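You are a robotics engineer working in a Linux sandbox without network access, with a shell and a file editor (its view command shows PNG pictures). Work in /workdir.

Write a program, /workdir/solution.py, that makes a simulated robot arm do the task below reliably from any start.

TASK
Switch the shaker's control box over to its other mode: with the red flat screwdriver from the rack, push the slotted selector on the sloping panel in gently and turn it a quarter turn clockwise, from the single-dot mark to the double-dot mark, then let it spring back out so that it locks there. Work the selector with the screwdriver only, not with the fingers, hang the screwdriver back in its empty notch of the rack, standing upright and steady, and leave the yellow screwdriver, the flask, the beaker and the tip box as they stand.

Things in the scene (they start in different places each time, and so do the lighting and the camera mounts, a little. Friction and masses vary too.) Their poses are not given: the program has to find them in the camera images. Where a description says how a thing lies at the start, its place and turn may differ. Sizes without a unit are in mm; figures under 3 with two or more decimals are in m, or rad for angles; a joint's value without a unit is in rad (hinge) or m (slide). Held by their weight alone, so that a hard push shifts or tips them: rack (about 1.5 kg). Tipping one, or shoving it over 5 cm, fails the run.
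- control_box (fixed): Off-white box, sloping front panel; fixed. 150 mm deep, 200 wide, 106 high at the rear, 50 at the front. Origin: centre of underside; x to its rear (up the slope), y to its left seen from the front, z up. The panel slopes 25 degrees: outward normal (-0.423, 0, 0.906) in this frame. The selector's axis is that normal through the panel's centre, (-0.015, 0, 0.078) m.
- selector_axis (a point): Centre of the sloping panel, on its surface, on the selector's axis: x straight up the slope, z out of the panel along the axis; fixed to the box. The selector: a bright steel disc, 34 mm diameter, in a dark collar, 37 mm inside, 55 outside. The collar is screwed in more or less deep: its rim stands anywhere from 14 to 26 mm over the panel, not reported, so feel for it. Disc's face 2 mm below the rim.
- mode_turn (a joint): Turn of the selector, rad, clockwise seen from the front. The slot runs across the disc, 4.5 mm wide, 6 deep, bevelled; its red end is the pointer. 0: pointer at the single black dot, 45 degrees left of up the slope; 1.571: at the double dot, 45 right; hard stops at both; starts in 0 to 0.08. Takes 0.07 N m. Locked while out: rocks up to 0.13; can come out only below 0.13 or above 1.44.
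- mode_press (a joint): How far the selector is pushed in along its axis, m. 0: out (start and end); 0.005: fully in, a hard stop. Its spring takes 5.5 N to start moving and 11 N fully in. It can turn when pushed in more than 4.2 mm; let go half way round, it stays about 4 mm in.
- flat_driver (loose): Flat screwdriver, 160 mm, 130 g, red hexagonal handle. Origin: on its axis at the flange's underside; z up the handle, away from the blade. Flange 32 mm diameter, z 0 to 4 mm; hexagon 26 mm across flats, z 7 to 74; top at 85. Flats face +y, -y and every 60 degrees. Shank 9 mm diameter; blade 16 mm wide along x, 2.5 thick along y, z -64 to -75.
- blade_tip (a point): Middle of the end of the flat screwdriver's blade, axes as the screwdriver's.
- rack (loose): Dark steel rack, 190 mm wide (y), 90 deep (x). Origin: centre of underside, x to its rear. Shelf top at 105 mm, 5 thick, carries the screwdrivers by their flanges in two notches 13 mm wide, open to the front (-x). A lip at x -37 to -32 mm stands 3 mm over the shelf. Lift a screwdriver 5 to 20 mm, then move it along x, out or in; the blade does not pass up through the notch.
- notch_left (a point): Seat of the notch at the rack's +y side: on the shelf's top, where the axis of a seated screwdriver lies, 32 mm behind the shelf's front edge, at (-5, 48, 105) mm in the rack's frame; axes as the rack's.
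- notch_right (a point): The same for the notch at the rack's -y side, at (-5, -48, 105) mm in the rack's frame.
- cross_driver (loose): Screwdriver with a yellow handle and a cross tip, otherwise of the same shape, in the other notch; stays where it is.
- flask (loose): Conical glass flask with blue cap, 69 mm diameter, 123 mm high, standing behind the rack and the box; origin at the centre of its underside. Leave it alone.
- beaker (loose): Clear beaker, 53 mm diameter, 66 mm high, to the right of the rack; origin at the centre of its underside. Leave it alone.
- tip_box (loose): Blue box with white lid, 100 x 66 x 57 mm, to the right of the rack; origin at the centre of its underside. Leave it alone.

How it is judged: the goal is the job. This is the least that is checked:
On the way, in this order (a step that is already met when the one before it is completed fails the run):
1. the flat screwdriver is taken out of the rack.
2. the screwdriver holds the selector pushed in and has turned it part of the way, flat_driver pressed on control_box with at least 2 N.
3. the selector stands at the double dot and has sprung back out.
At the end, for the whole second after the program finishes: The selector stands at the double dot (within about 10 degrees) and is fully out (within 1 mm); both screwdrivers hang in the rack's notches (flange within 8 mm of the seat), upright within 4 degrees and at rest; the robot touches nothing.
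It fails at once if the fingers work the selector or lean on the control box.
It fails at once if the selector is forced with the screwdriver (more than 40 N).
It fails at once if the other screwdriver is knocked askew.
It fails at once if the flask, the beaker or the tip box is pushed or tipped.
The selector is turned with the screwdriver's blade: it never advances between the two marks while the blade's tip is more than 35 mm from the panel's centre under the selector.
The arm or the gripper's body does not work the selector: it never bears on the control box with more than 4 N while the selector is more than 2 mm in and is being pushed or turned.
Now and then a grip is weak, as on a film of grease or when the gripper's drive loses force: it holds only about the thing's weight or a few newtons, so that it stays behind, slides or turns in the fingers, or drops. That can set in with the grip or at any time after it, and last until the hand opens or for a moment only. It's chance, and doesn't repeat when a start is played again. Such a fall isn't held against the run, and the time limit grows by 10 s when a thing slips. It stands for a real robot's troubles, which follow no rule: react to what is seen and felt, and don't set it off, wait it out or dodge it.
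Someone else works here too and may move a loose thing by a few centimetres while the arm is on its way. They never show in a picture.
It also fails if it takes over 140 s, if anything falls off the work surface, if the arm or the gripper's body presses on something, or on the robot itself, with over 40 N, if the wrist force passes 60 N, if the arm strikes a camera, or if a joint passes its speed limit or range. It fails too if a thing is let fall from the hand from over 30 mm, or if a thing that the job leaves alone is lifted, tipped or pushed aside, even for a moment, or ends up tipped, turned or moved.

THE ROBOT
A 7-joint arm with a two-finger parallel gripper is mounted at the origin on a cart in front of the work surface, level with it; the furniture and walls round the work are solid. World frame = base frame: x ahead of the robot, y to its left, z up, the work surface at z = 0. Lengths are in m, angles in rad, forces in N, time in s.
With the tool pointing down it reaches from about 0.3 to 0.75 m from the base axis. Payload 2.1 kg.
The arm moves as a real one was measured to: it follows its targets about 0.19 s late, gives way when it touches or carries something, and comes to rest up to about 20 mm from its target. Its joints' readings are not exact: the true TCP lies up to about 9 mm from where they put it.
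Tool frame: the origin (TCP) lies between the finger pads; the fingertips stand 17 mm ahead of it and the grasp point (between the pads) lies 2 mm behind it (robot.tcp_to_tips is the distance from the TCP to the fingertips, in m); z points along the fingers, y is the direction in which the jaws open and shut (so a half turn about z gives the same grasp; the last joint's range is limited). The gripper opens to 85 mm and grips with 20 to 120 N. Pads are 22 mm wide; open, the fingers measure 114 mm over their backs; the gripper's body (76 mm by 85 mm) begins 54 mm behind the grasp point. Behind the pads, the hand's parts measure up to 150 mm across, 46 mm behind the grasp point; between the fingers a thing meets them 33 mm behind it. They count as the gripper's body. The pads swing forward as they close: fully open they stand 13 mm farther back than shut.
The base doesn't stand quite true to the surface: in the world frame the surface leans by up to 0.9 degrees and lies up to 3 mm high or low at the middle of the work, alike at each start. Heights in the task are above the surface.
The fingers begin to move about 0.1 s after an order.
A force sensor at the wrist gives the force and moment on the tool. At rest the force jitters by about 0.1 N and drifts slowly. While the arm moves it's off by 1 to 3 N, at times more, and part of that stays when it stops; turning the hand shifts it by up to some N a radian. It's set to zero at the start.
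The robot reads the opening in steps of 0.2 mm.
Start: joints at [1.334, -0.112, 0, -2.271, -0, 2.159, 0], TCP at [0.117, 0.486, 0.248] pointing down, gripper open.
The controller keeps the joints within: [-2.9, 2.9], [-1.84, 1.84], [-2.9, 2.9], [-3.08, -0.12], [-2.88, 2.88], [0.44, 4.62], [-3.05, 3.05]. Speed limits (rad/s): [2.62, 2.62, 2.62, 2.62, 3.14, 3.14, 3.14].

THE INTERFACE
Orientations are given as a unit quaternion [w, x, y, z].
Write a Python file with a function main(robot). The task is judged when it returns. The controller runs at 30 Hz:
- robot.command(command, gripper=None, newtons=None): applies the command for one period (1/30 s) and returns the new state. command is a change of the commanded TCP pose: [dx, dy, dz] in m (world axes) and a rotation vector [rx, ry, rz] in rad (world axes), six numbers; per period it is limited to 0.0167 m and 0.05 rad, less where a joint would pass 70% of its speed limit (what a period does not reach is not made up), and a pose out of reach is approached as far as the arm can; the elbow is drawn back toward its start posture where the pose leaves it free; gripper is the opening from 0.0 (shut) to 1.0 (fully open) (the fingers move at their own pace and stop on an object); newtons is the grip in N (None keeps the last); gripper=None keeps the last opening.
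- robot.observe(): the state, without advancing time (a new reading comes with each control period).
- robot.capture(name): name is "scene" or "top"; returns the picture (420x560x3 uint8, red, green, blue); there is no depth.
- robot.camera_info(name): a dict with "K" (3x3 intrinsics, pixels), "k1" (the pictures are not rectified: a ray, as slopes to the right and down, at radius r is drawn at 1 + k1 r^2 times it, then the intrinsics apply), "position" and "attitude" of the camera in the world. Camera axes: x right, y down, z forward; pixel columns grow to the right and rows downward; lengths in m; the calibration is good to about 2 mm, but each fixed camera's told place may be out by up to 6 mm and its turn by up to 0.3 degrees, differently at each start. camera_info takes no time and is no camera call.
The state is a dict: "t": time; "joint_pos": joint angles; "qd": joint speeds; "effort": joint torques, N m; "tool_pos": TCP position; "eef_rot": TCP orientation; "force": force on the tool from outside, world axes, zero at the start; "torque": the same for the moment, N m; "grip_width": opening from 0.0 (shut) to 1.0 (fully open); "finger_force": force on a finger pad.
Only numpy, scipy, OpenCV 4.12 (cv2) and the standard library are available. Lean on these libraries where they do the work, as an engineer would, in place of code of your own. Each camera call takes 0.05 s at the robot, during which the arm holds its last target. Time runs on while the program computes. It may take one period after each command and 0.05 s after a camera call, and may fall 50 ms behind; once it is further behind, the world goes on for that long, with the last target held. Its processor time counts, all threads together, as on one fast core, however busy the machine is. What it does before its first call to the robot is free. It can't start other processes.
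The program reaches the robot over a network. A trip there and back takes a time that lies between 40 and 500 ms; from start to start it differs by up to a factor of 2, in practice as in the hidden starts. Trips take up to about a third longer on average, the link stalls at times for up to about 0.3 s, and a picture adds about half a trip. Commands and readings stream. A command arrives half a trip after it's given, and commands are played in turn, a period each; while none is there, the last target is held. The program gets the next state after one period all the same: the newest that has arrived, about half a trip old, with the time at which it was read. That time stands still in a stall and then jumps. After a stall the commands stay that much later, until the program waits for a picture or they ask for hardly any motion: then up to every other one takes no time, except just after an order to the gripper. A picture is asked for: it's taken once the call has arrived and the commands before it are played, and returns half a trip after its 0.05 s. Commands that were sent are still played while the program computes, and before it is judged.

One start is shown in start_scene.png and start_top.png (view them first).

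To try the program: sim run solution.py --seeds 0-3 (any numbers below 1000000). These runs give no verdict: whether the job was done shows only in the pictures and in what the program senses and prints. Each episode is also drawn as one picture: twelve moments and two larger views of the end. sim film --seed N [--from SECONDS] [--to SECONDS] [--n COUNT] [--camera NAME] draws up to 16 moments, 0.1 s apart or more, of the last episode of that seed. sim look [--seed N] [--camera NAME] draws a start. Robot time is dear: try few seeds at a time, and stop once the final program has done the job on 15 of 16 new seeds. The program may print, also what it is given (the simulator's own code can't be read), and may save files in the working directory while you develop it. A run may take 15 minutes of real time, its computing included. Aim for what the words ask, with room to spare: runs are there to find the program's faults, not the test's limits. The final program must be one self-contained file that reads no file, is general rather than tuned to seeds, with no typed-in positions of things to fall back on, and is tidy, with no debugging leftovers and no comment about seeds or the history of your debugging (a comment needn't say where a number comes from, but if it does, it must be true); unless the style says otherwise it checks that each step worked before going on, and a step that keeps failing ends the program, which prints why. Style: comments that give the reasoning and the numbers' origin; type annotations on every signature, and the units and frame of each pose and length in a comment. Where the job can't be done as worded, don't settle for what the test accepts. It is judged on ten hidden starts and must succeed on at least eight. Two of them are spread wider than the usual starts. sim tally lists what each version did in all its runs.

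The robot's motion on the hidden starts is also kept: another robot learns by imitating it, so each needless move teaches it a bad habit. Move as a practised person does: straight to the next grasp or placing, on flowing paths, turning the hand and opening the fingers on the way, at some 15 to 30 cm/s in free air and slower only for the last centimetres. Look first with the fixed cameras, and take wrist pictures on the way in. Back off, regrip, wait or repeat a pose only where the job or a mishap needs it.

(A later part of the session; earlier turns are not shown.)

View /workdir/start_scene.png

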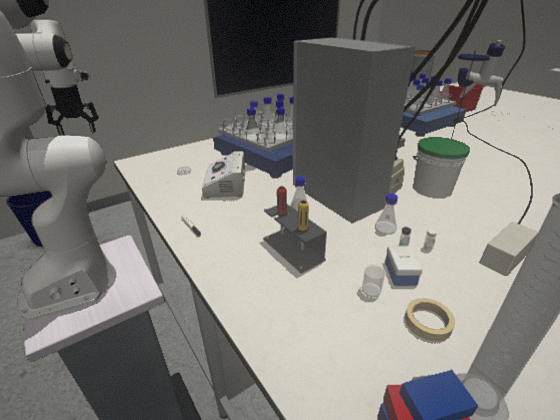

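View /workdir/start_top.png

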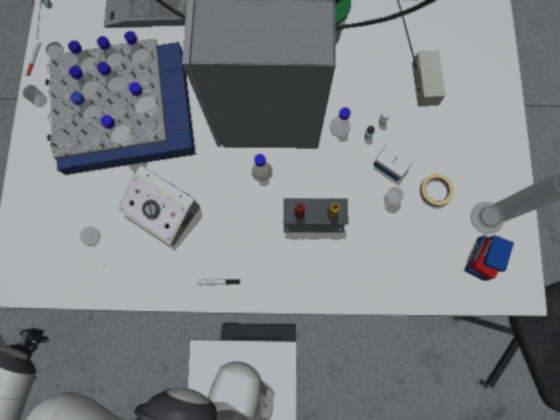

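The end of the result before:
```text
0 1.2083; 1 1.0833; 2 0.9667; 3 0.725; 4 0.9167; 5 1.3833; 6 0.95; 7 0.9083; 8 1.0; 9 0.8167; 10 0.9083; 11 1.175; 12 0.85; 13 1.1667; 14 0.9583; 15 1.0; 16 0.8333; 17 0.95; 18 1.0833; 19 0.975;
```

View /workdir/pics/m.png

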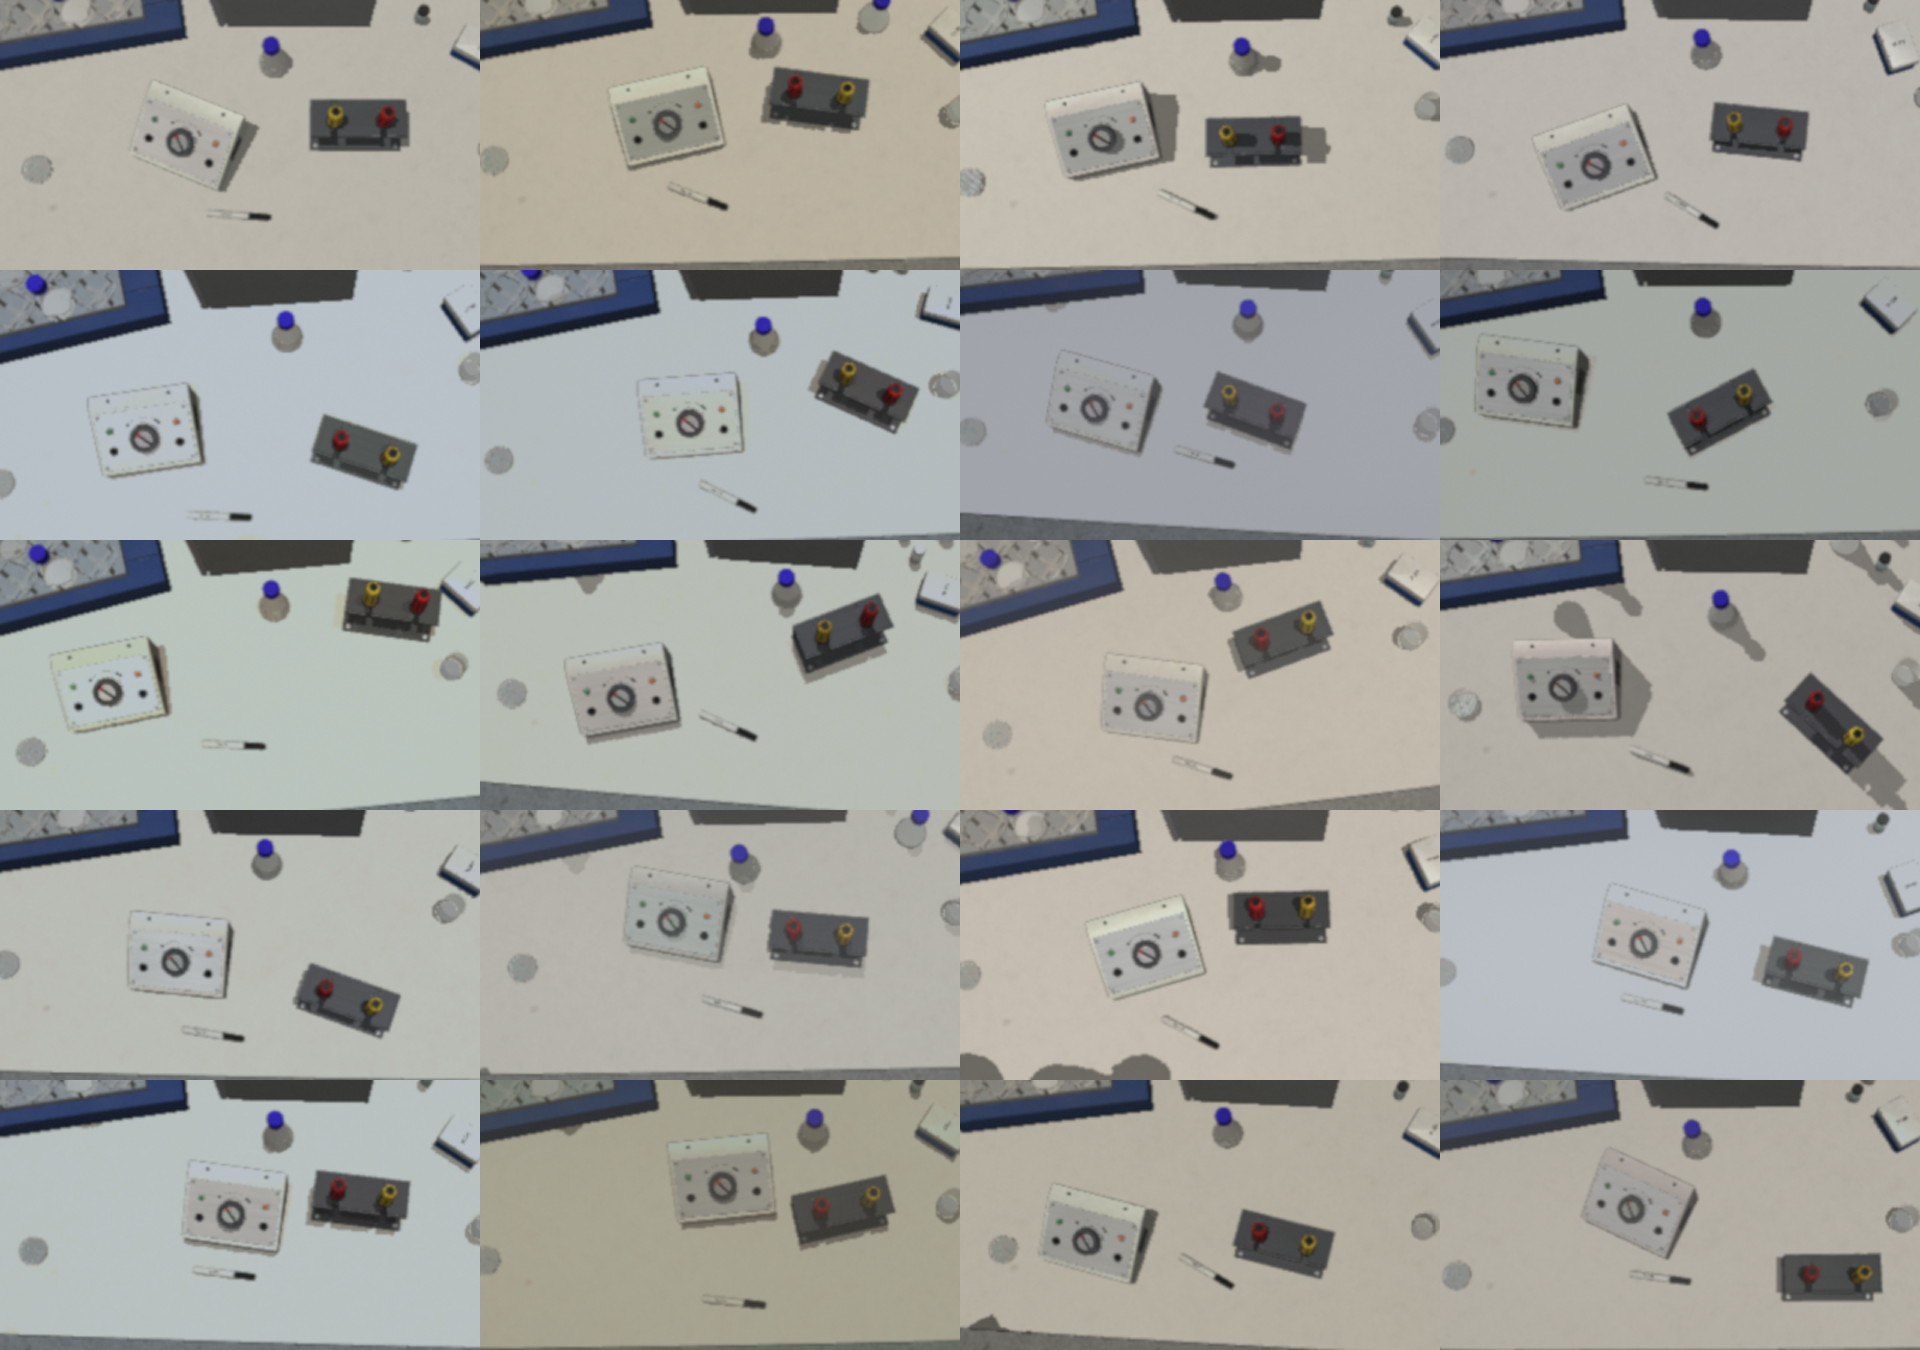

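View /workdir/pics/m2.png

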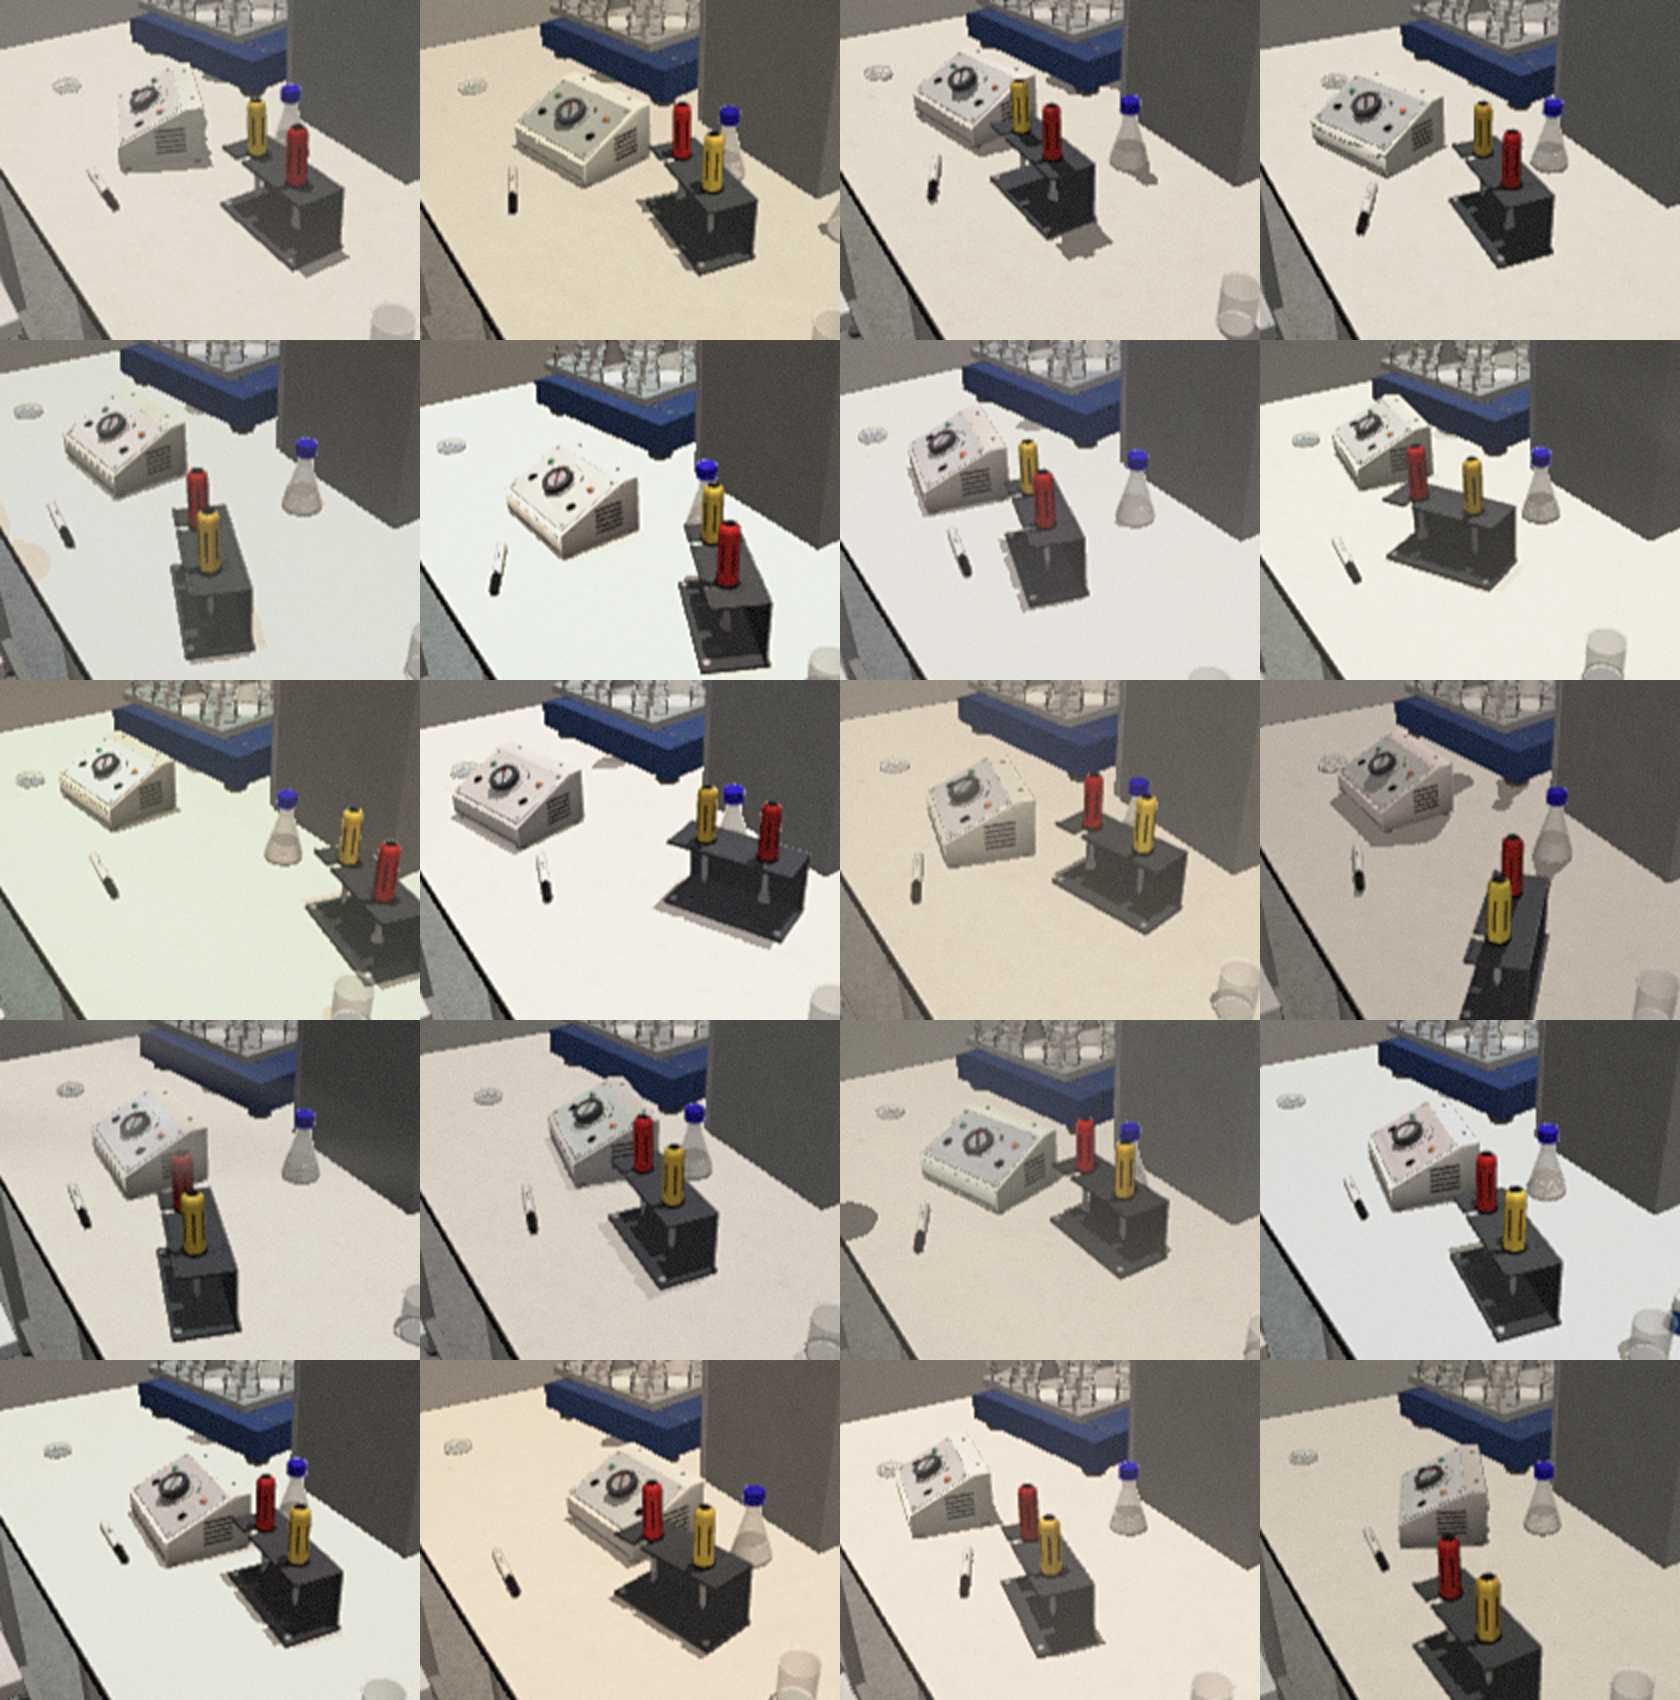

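```bash
cd /workdir; python3 - <<'E'
import pickle,cv2,numpy as np
D=[pickle.load(open('data/start_%d.pkl'%i,'rb')) for i in range(20)]
def crop(i,c,x,y,w,f,g=0.6): 
    a=D[i][c][y-w:y+w,x-w:x+w]; a=(255*(a/255.)**g).astype(np.uint8); return cv2.resize(a,None,fx=f,fy=f,interpolation=cv2.INTER_NEAREST if c=='scene' else cv2.INTER_CUBIC)
r1=np.hstack([crop(9,'scene',318,222,50,7),crop(5,'scene',312,240,50,7)])
r2=np.hstack([crop(9,'top',322,195,50,7),crop(8,'top',340,180,50,7)])
cv2.imwrite('pics/m.png',np.vstack([r1,r2])[...,::-1])
r1=np.hstack([crop(1,'scene',240,192,40,9,1),crop(9,'scene',208,185,40,9,1)])
r2=np.hstack([crop(1,'top',204,210,40,9,1),crop(9,'top',174,230,40,9,1)])
cv2.imwrite('pics/m2.png',np.vstack([r1,r2])[...,::-1])
E
```

View /workdir/pics/m.png

View /workdir/pics/m2.png

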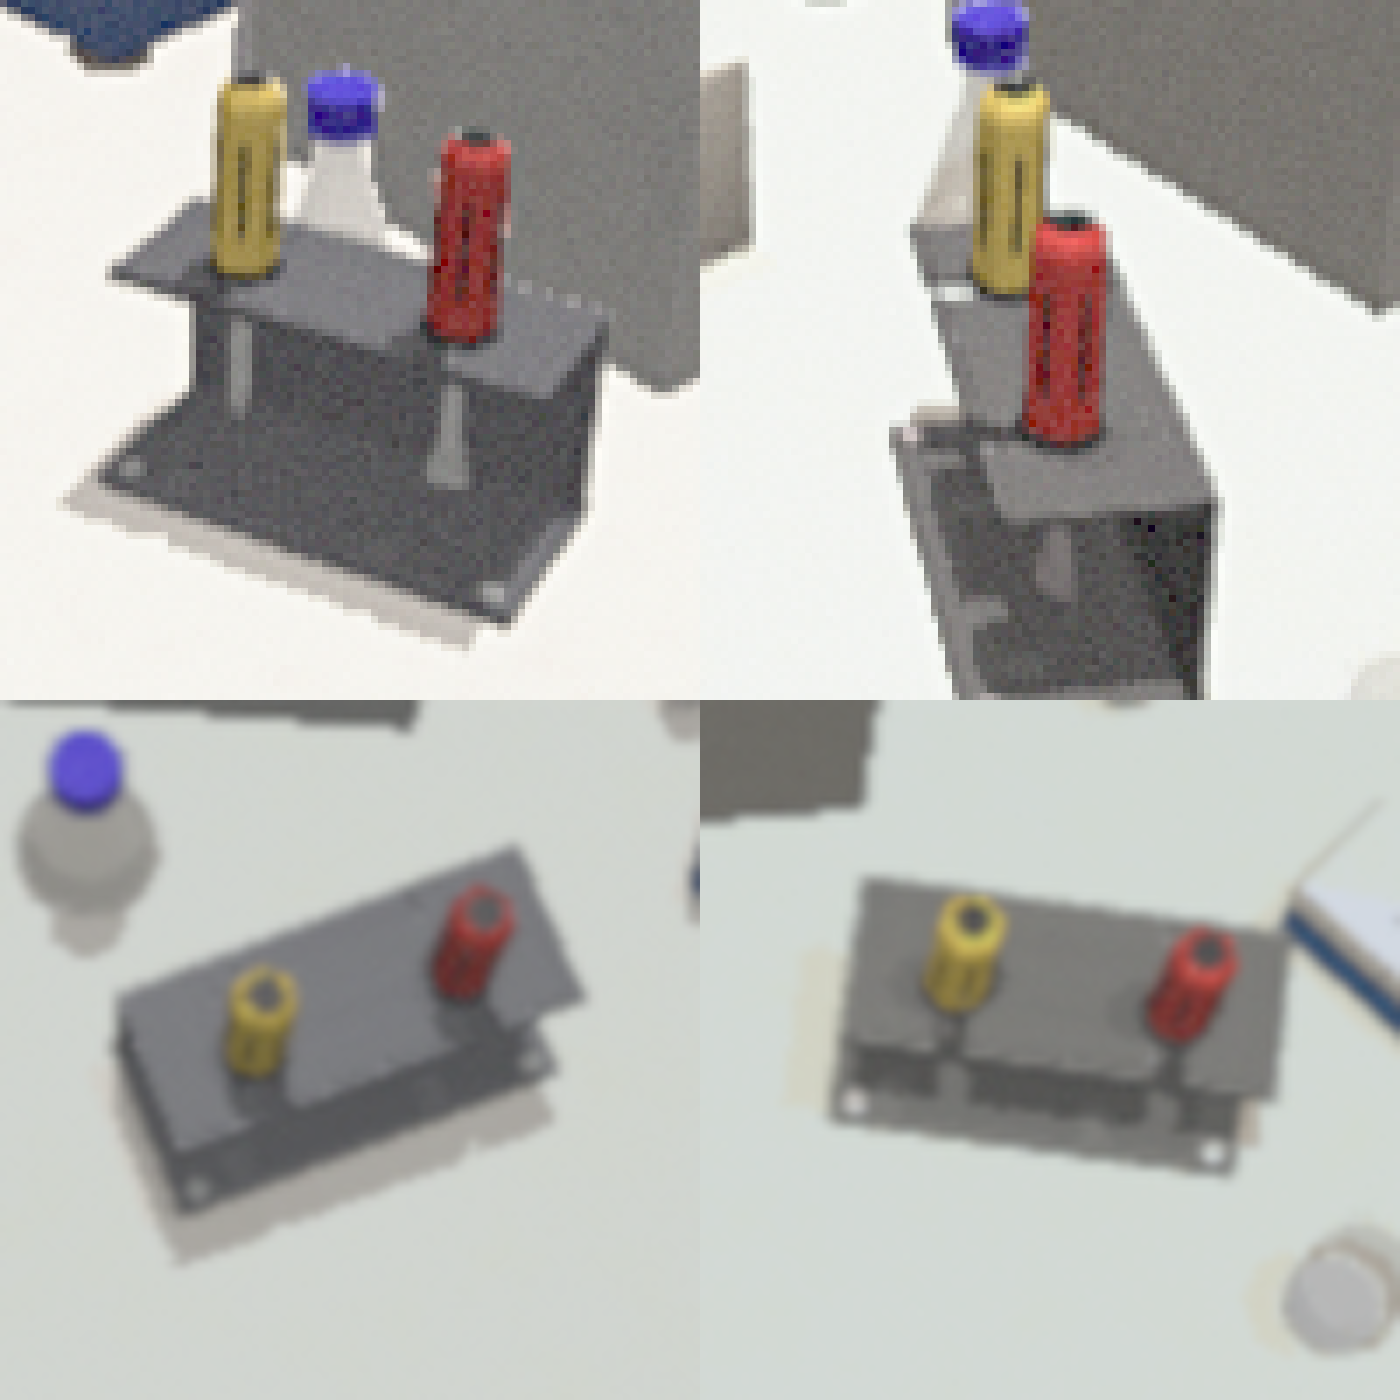

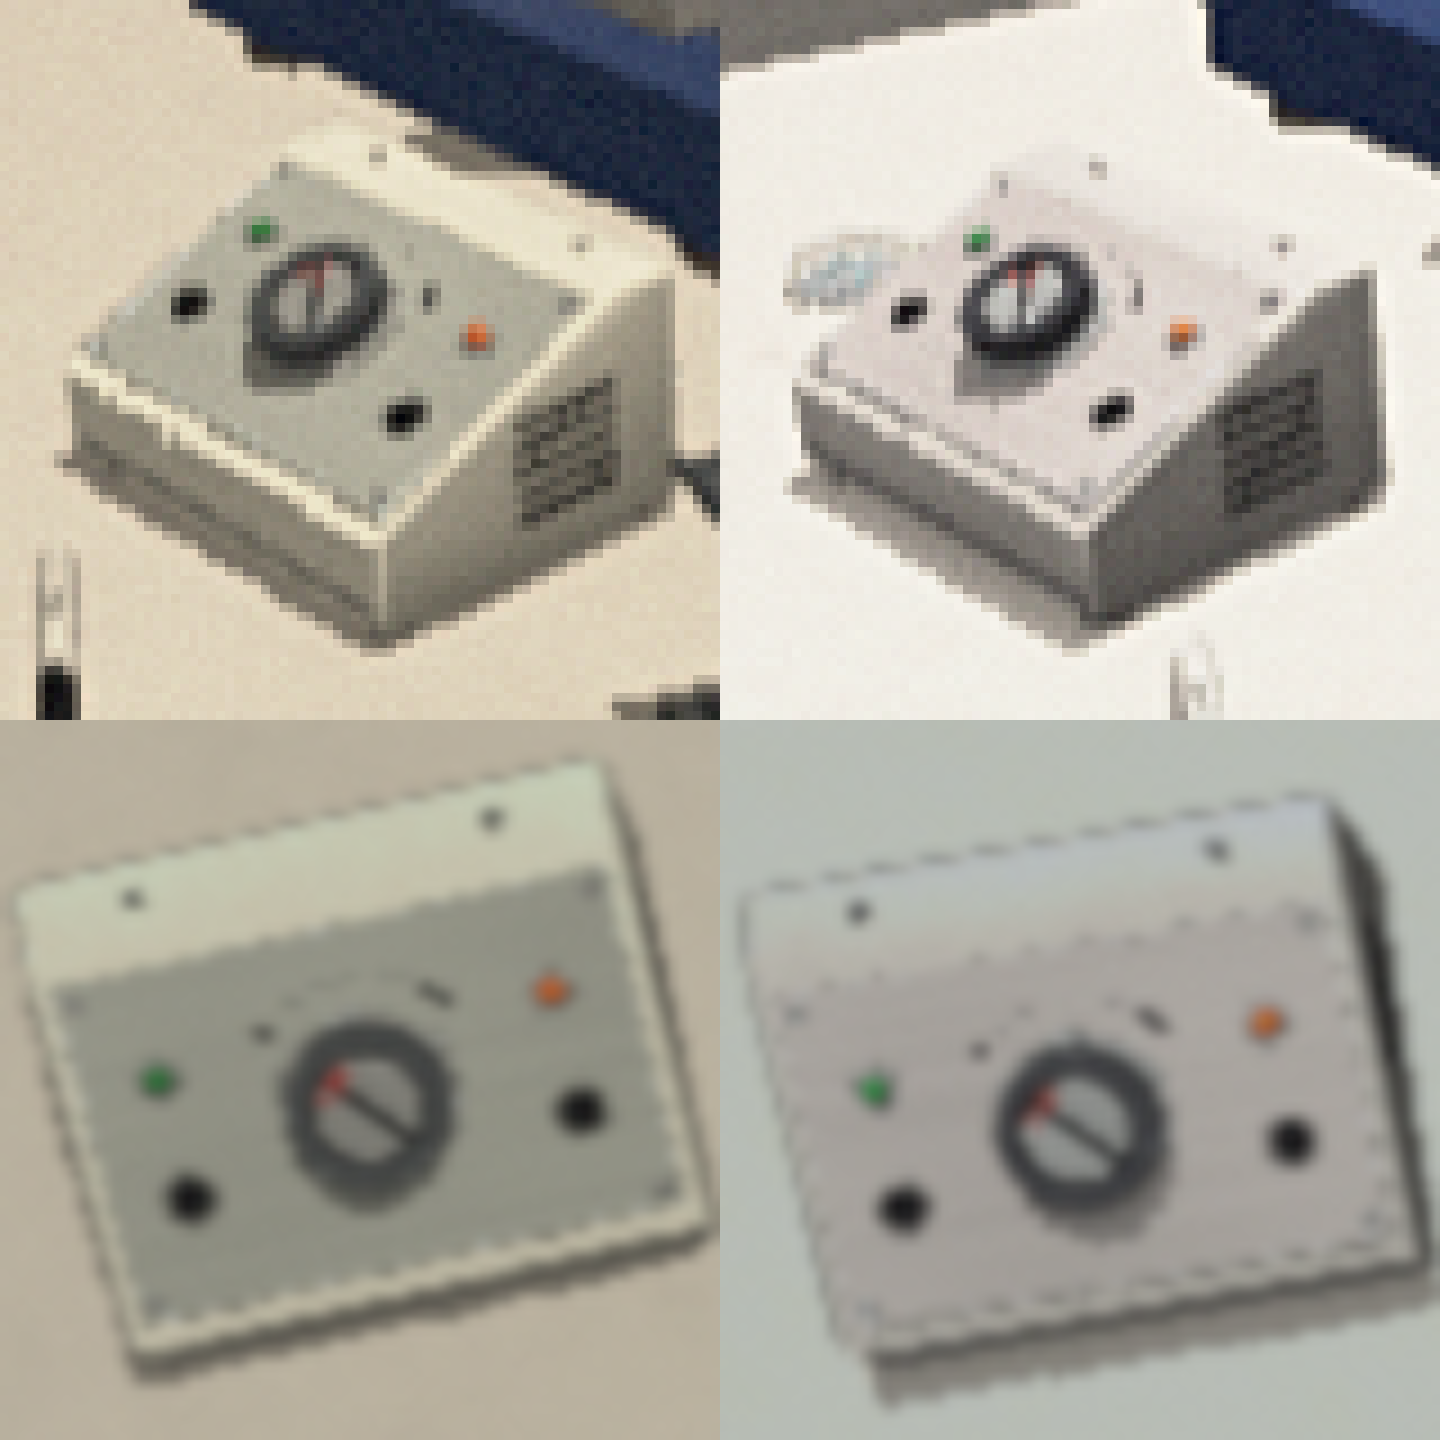

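```bash
cd /workdir; python3 - <<'E'
import pickle,cv2,numpy as np
from scipy.spatial.transform import Rotation as Rot
np.set_printoptions(precision=4,suppress=True)
D=[pickle.load(open('data/start_%d.pkl'%i,'rb')) for i in range(20)]
def ray(info,uv):
    K=info['K']; s=np.array([(uv[0]-K[0,2])/K[0,0],(uv[1]-K[1,2])/K[1,1]]); t=s.copy()
    for _ in range(5): t=s/(1+info['k1']*t@t)
    return np.array(info['position']),Rot.from_quat(np.roll(info['attitude'],-1)).apply([*t,1])
def tri(d,a,b):
    A=np.zeros((3,3));B=np.zeros(3)
    for n,uv in (('scene',a),('top',b)):
        o,v=ray(d[n+'_info'],uv); v/=np.linalg.norm(v); M=np.eye(3)-np.outer(v,v); A+=M;B+=M@o
    return np.linalg.solve(A,B)
for i,(sx,sy,tx,ty),pts in ((1,(200,152,164,170),[((260,230),(157,1081)),((477,336),(550,991)),((189,304),(190,1198)),((404,416),(580,1111)),((316,291),(367,1105))]),
   (9,(168-80,145,134-80,190),[((977,240),(875,1090)),((1182,333),(1266,1022)),((907,312),(904,1208)),((1110,411),(1291,1141)),((1027,296),(1079,1119))])):
    P=np.array([tri(D[i],(sx+a[0]/9-.5,sy+a[1]/9-.5),(tx+b[0]/9-.5,ty+(b[1]-720)/9-.5)) for a,b in pts])
    y=(P[0]+P[2]-P[1]-P[3]); y[2]=0; y/=np.linalg.norm(y); x=np.cross(y,[0,0,1]); n=-.4226*x+[0,0,.9063]; u=np.cross(y,n)
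    print(P[4]); print((P-P[4])@np.c_[u,y,n])
d=pickle.load(open('data/s_000.pkl','rb'))
ims=[x[1] for x in d['pics']]
def crop(a,x,y,w,h,f): 
    a=a[y:y+h,x:x+w]; a=(255*(a/255.)**.6).astype(np.uint8); return cv2.resize(a,None,fx=f,fy=f,interpolation=cv2.INTER_CUBIC)
cv2.imwrite('pics/m.png',np.vstack([np.hstack([crop(ims[2],160,20,80,120,6),crop(ims[4],205,50,80,120,6),crop(ims[6],200,50,80,120,6),crop(ims[8],150,30,80,120,6)]),
 np.hstack([crop(ims[3],60,160,120,120,4),crop(ims[5],180,150,120,120,4),crop(ims[9],55,190,120,120,4),crop(ims[11],55,190,120,120,4)])])[...,::-1])
E
```

View /workdir/pics/m.png

```text
[0.5003 0.1291 0.0925]
[[ 0.0203  0.0665 -0.0137]
 [ 0.0202 -0.0655 -0.0147]
 [-0.0214  0.0671 -0.0168]
 [-0.0218 -0.0653 -0.0171]
 [ 0.      0.      0.    ]]
[0.4201 0.2395 0.0994]
[[ 0.0196  0.066  -0.0123]
 [ 0.0192 -0.0651 -0.0132]
 [-0.0224  0.0664 -0.0146]
 [-0.0229 -0.0645 -0.0157]
 [ 0.      0.      0.    ]]
```

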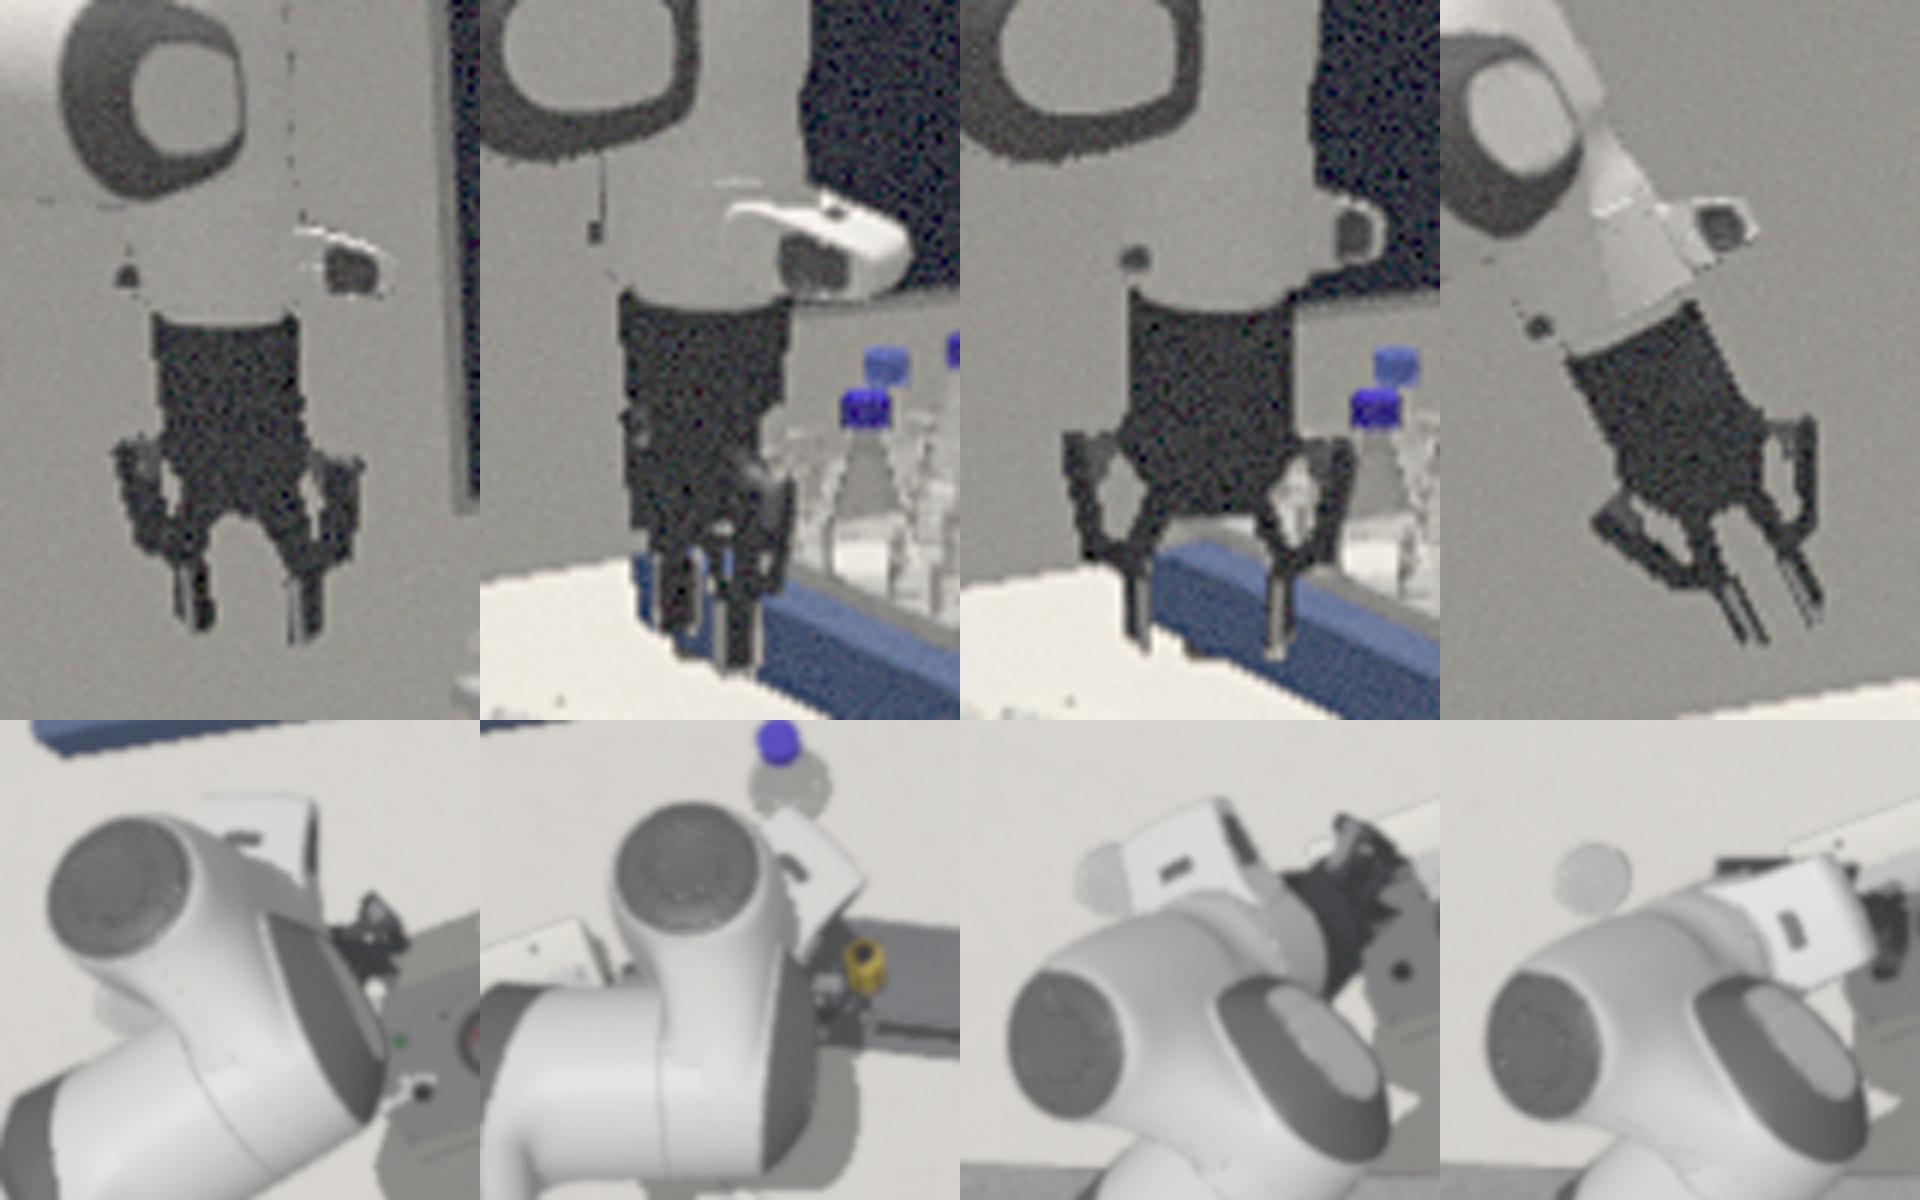

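```bash
cd /workdir; cat > dev/fit_arm.py <<'E'
import pickle,numpy as np,sys
sys.path.insert(0,'dev'); from kin import *; from plot import plot
from scipy.optimize import least_squares
np.set_printoptions(precision=3,suppress=True,linewidth=150)
def ik2(ps,Rs,al,W):
    q=Q0.copy();out=[]
    for pt,Rt in zip(ps,Rs):
        for it in range(2):
            p,R,J=fkj(q); e=np.r_[pt-p,Rot.from_matrix(Rt@R.T).as_rotvec()]; Ji=np.linalg.pinv(J)
            q=q+Ji@e+(al*(np.eye(7)-Ji@J)@(W*(Q0-q)) if it==0 else 0)
        out.append(q)
    return np.array(out)
def greg(q):
    F=frames(q); Y=np.zeros((7,28)); g=np.array([0,0,9.81])
    for l in range(7):
        for j in range(l+1):
            z=F[j][:3,2]; c=np.cross(g,z)
            Y[j,4*l]=c@(F[l][:3,3]-F[j][:3,3]); Y[j,4*l+1:4*l+4]=c@F[l][:3,:3]
    return Y
for k in (0,1):
  d=pickle.load(open('data/s_%03d.pkl'%k,'rb')); L=d['log']
  t=np.array([l[2]['t'] for l in L]); pc=np.array([l[0] for l in L]); q=np.array([l[2]['joint_pos'] for l in L]); tau=np.array([l[2]['effort'] for l in L]); v=np.array([l[2]['qd'] for l in L])
  Rc=Rot.from_quat([l[1] for l in L]).as_matrix(); p0,R0,_=fkj(Q0)
  P=pc+(p0-pc[0]); RR=Rc@(Rc[0].T@R0)
  I=np.arange(200,570); n=np.arange(len(t))/30; t0=np.median((t-n)[I])
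  J=np.array([fkj(x)[2] for x in q[I]]); Y=np.array([greg(x) for x in q[I]])
  N=np.array([np.linalg.svd(j)[2][-1] for j in J]); N*=np.sign(N[:,:1])
  qc=ik2(P,RR,0.02,np.array([0,1,1,1,1,1,0]))
  B=np.array([np.interp(I,np.linspace(I[0],I[-1],8),e) for e in np.eye(8)]).T
  def res(x,ret=False):
    e=np.array([np.interp(t[I]-t0-x[18],n,qc[:,j]) for j in range(7)]).T-q[I]+N*(B@x[19:27])[:,None]
    Kx=np.repeat(x[7:9],3);Dx=np.repeat(x[16:18],3)
    T=e*x[:7]+np.einsum('nij,i,nik,nk->nj',J,Kx,J,e)-v[I]*x[9:16]-np.einsum('nij,i,nik,nk->nj',J,Dx,J,v[I])
    r=(tau[I]-T); A=np.c_[Y.reshape(-1,28),np.tile(np.eye(7),(len(I),1))]
    r=r.ravel()-A@np.linalg.lstsq(A,r.ravel(),rcond=1e-4)[0]
    return (T,r.reshape(-1,7)) if ret else np.r_[r,(x[:18]/x0[:18]-1)*.2]
  x0=np.r_[40,30,50,25,35,25,10,400,15,4,6,5,5,3,2,1,37,2,0.4,np.zeros(8)]
  s=least_squares(res,x0,x_scale=np.abs(x0)+.01,loss='soft_l1',f_scale=.1); x=s.x; print(x[:9],x[9:18],x[18],x[19:],np.std(s.fun))
  T,r=res(x,True)
  for j in range(7):
    a=T[v[I,j]>.008,j];b=T[v[I,j]<-.008,j]; print(j+1,len(a),len(b),np.median(a),np.median(b))
  plot('pics/p.png',[('j%d'%(j+1),n[I],np.c_[T[:,j],v[I,j]*10,r[:,j]]) for j in range(7)],H=180)
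E
python3 dev/fit_arm.py 2>&1 | grep -v Warn
```

View /workdir/pics/p.png

```text
  return _methods._mean(a, axis=axis, dtype=dtype,
  ret = ret.dtype.type(ret / rcount)
[ 69.95   50.103  82.391  27.423  14.073  26.699  15.251 219.194   9.172] [12.112  7.616 17.06   5.944 -0.864  4.093  1.357  5.867 -0.729] 0.41240556365524766 [0.015 0.031 0.05  0.056 0.066 0.074 0.083 0.086] 0.0876675976647193
1 0 159 nan 2.199404396202523
2 65 77 -0.23784989219732686 -2.2725529235556094
3 169 37 -2.6850468592571275 -4.364062953451209
4 57 72 1.4786182135855908 -0.389406266368018
5 79 0 0.14469051090855561 nan
6 25 31 0.5599285684913813 -1.064739399886989
7 8 10 0.7078131004018773 -0.37473251152946874
[ 71.583  50.517  88.275  29.449  14.46   28.495  13.423 198.371  10.893] [12.944  8.649 16.125  8.55  -0.746  4.534  1.195 -0.844 -0.679] 0.5118847306376205 [0.053 0.064 0.083 0.09  0.097 0.106 0.115 0.119] 0.09488698959506324
1 0 161 nan 3.957773929980204
2 73 77 -0.2233672934984236 -2.192341554275985
3 170 41 -4.820180093095033 -6.424220032318694
4 57 73 1.5140243074072222 -0.3272652660568945
5 90 0 0.07114440046338036 nan
6 30 30 0.5714297834115257 -1.1618514063092906
7 5 12 0.7572142292315023 -0.31334952709028474
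```

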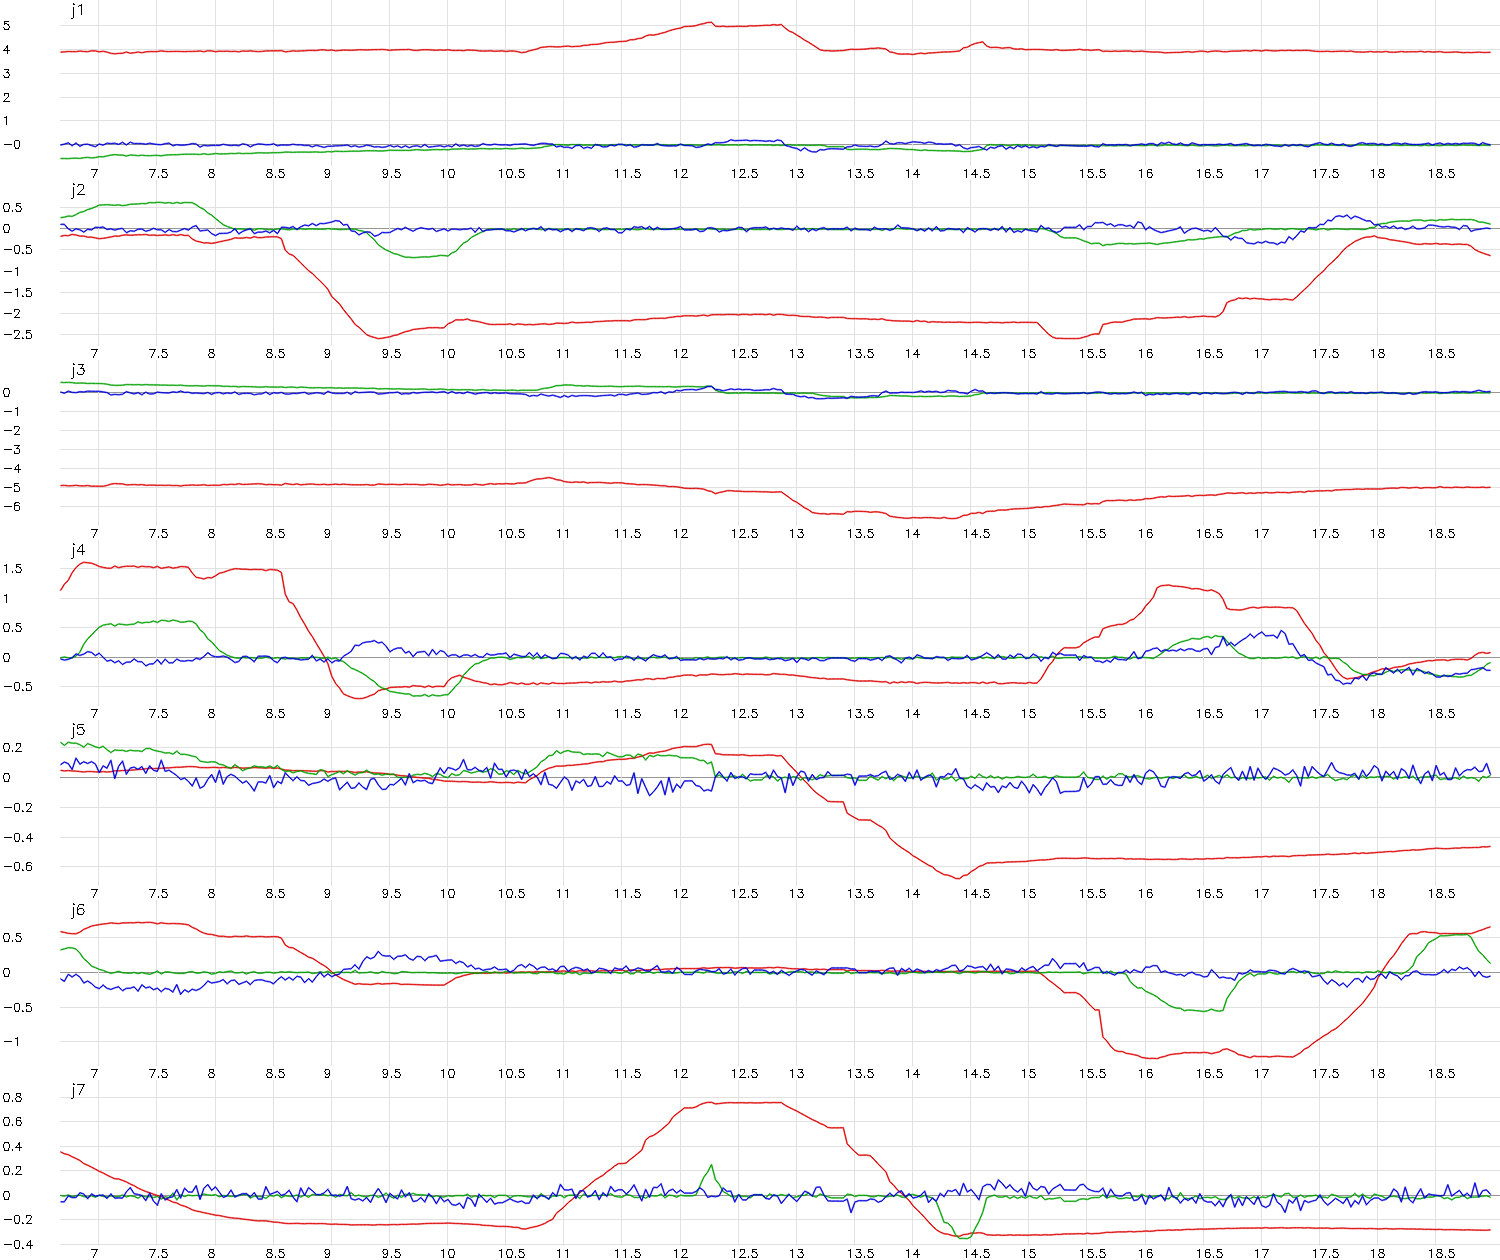

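```bash
cd /workdir; python3 - <<'E'
s=open('dev/sysid.py').read()
a=s.index("    snap()\n    move([0.42,0.25,0.30]"); b=s.index("    k=len(glob")
s=s[:a]+'''    from scipy.spatial.transform import Rotation
    st['p']=np.array([0.11727,0.48600,0.24838]); st['R']=down(1.334)
    move([0.42,0.2,0.30],down(0.4),2.0,0.5); hold(3)
    rng=np.random.default_rng(0); P=st['p'].copy(); R=st['R']
    for i in range(22):
        move(P+rng.uniform(-.025,.025,3),Rot.from_rotvec(rng.uniform(-.09,.09,3))*R,rng.choice([0.5,1.0,1.4])); hold(0.6)
'''+s[b:]
open('dev/sysid2.py','w').write(s)
E
python3 -c "
import sys; sys.path.insert(0,'dev')
from kin import *
print(fkj(Q0)[:2])"
sim run dev/sysid2.py --seeds 3
sed -i 's/for k in (0,1)/for k in (2,)/; s/I=np.arange(200,570)/I=np.arange(170,len(t))/' dev/fit_arm.py; python3 dev/fit_arm.py 2>&1 | grep -v Warn
```

View /workdir/pics/p.png

```text
(array([0.11727275, 0.48595597, 0.24840665]), array([[ 2.34589562e-01,  9.72094510e-01,  1.08921792e-16],
       [ 9.72094510e-01, -2.34589562e-01, -2.03313302e-16],
       [-1.05251089e-16,  1.21697384e-16, -1.00000000e+00]]))
seed 3: ran (41.47 s)
  peaks (forces smoothed over 0.04 s; joint_speed as a share of its limit): {'wrist_N': 1.42, 'joint_speed': 0.27}
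seed 3 drawn, picture: /workdir/pics/film_25_3.png
1 run
[ 46.991  43.594  67.022  33.531  33.052  23.947  14.399 200.682   8.539] [ 5.384  7.597  3.628  6.797  3.496  2.891  2.331 20.127  0.614] 0.3836099618613889 [-0.046 -0.019 -0.004  0.001 -0.    -0.006  0.003 -0.001] 0.18275483303722398
1 102 186 0.3415591709342407 -1.3863882601896387
2 298 153 -0.07592284398024371 -1.8073558085939507
3 219 146 1.5330122710288014 -0.12408492471158036
4 315 154 1.4094383363342573 -0.32358023045016454
5 193 153 0.6936080697454305 -0.9305582719203642
6 93 206 0.5354501335306397 -0.9495666843885431
7 92 226 0.523062874199275 -0.5285288280639071
```

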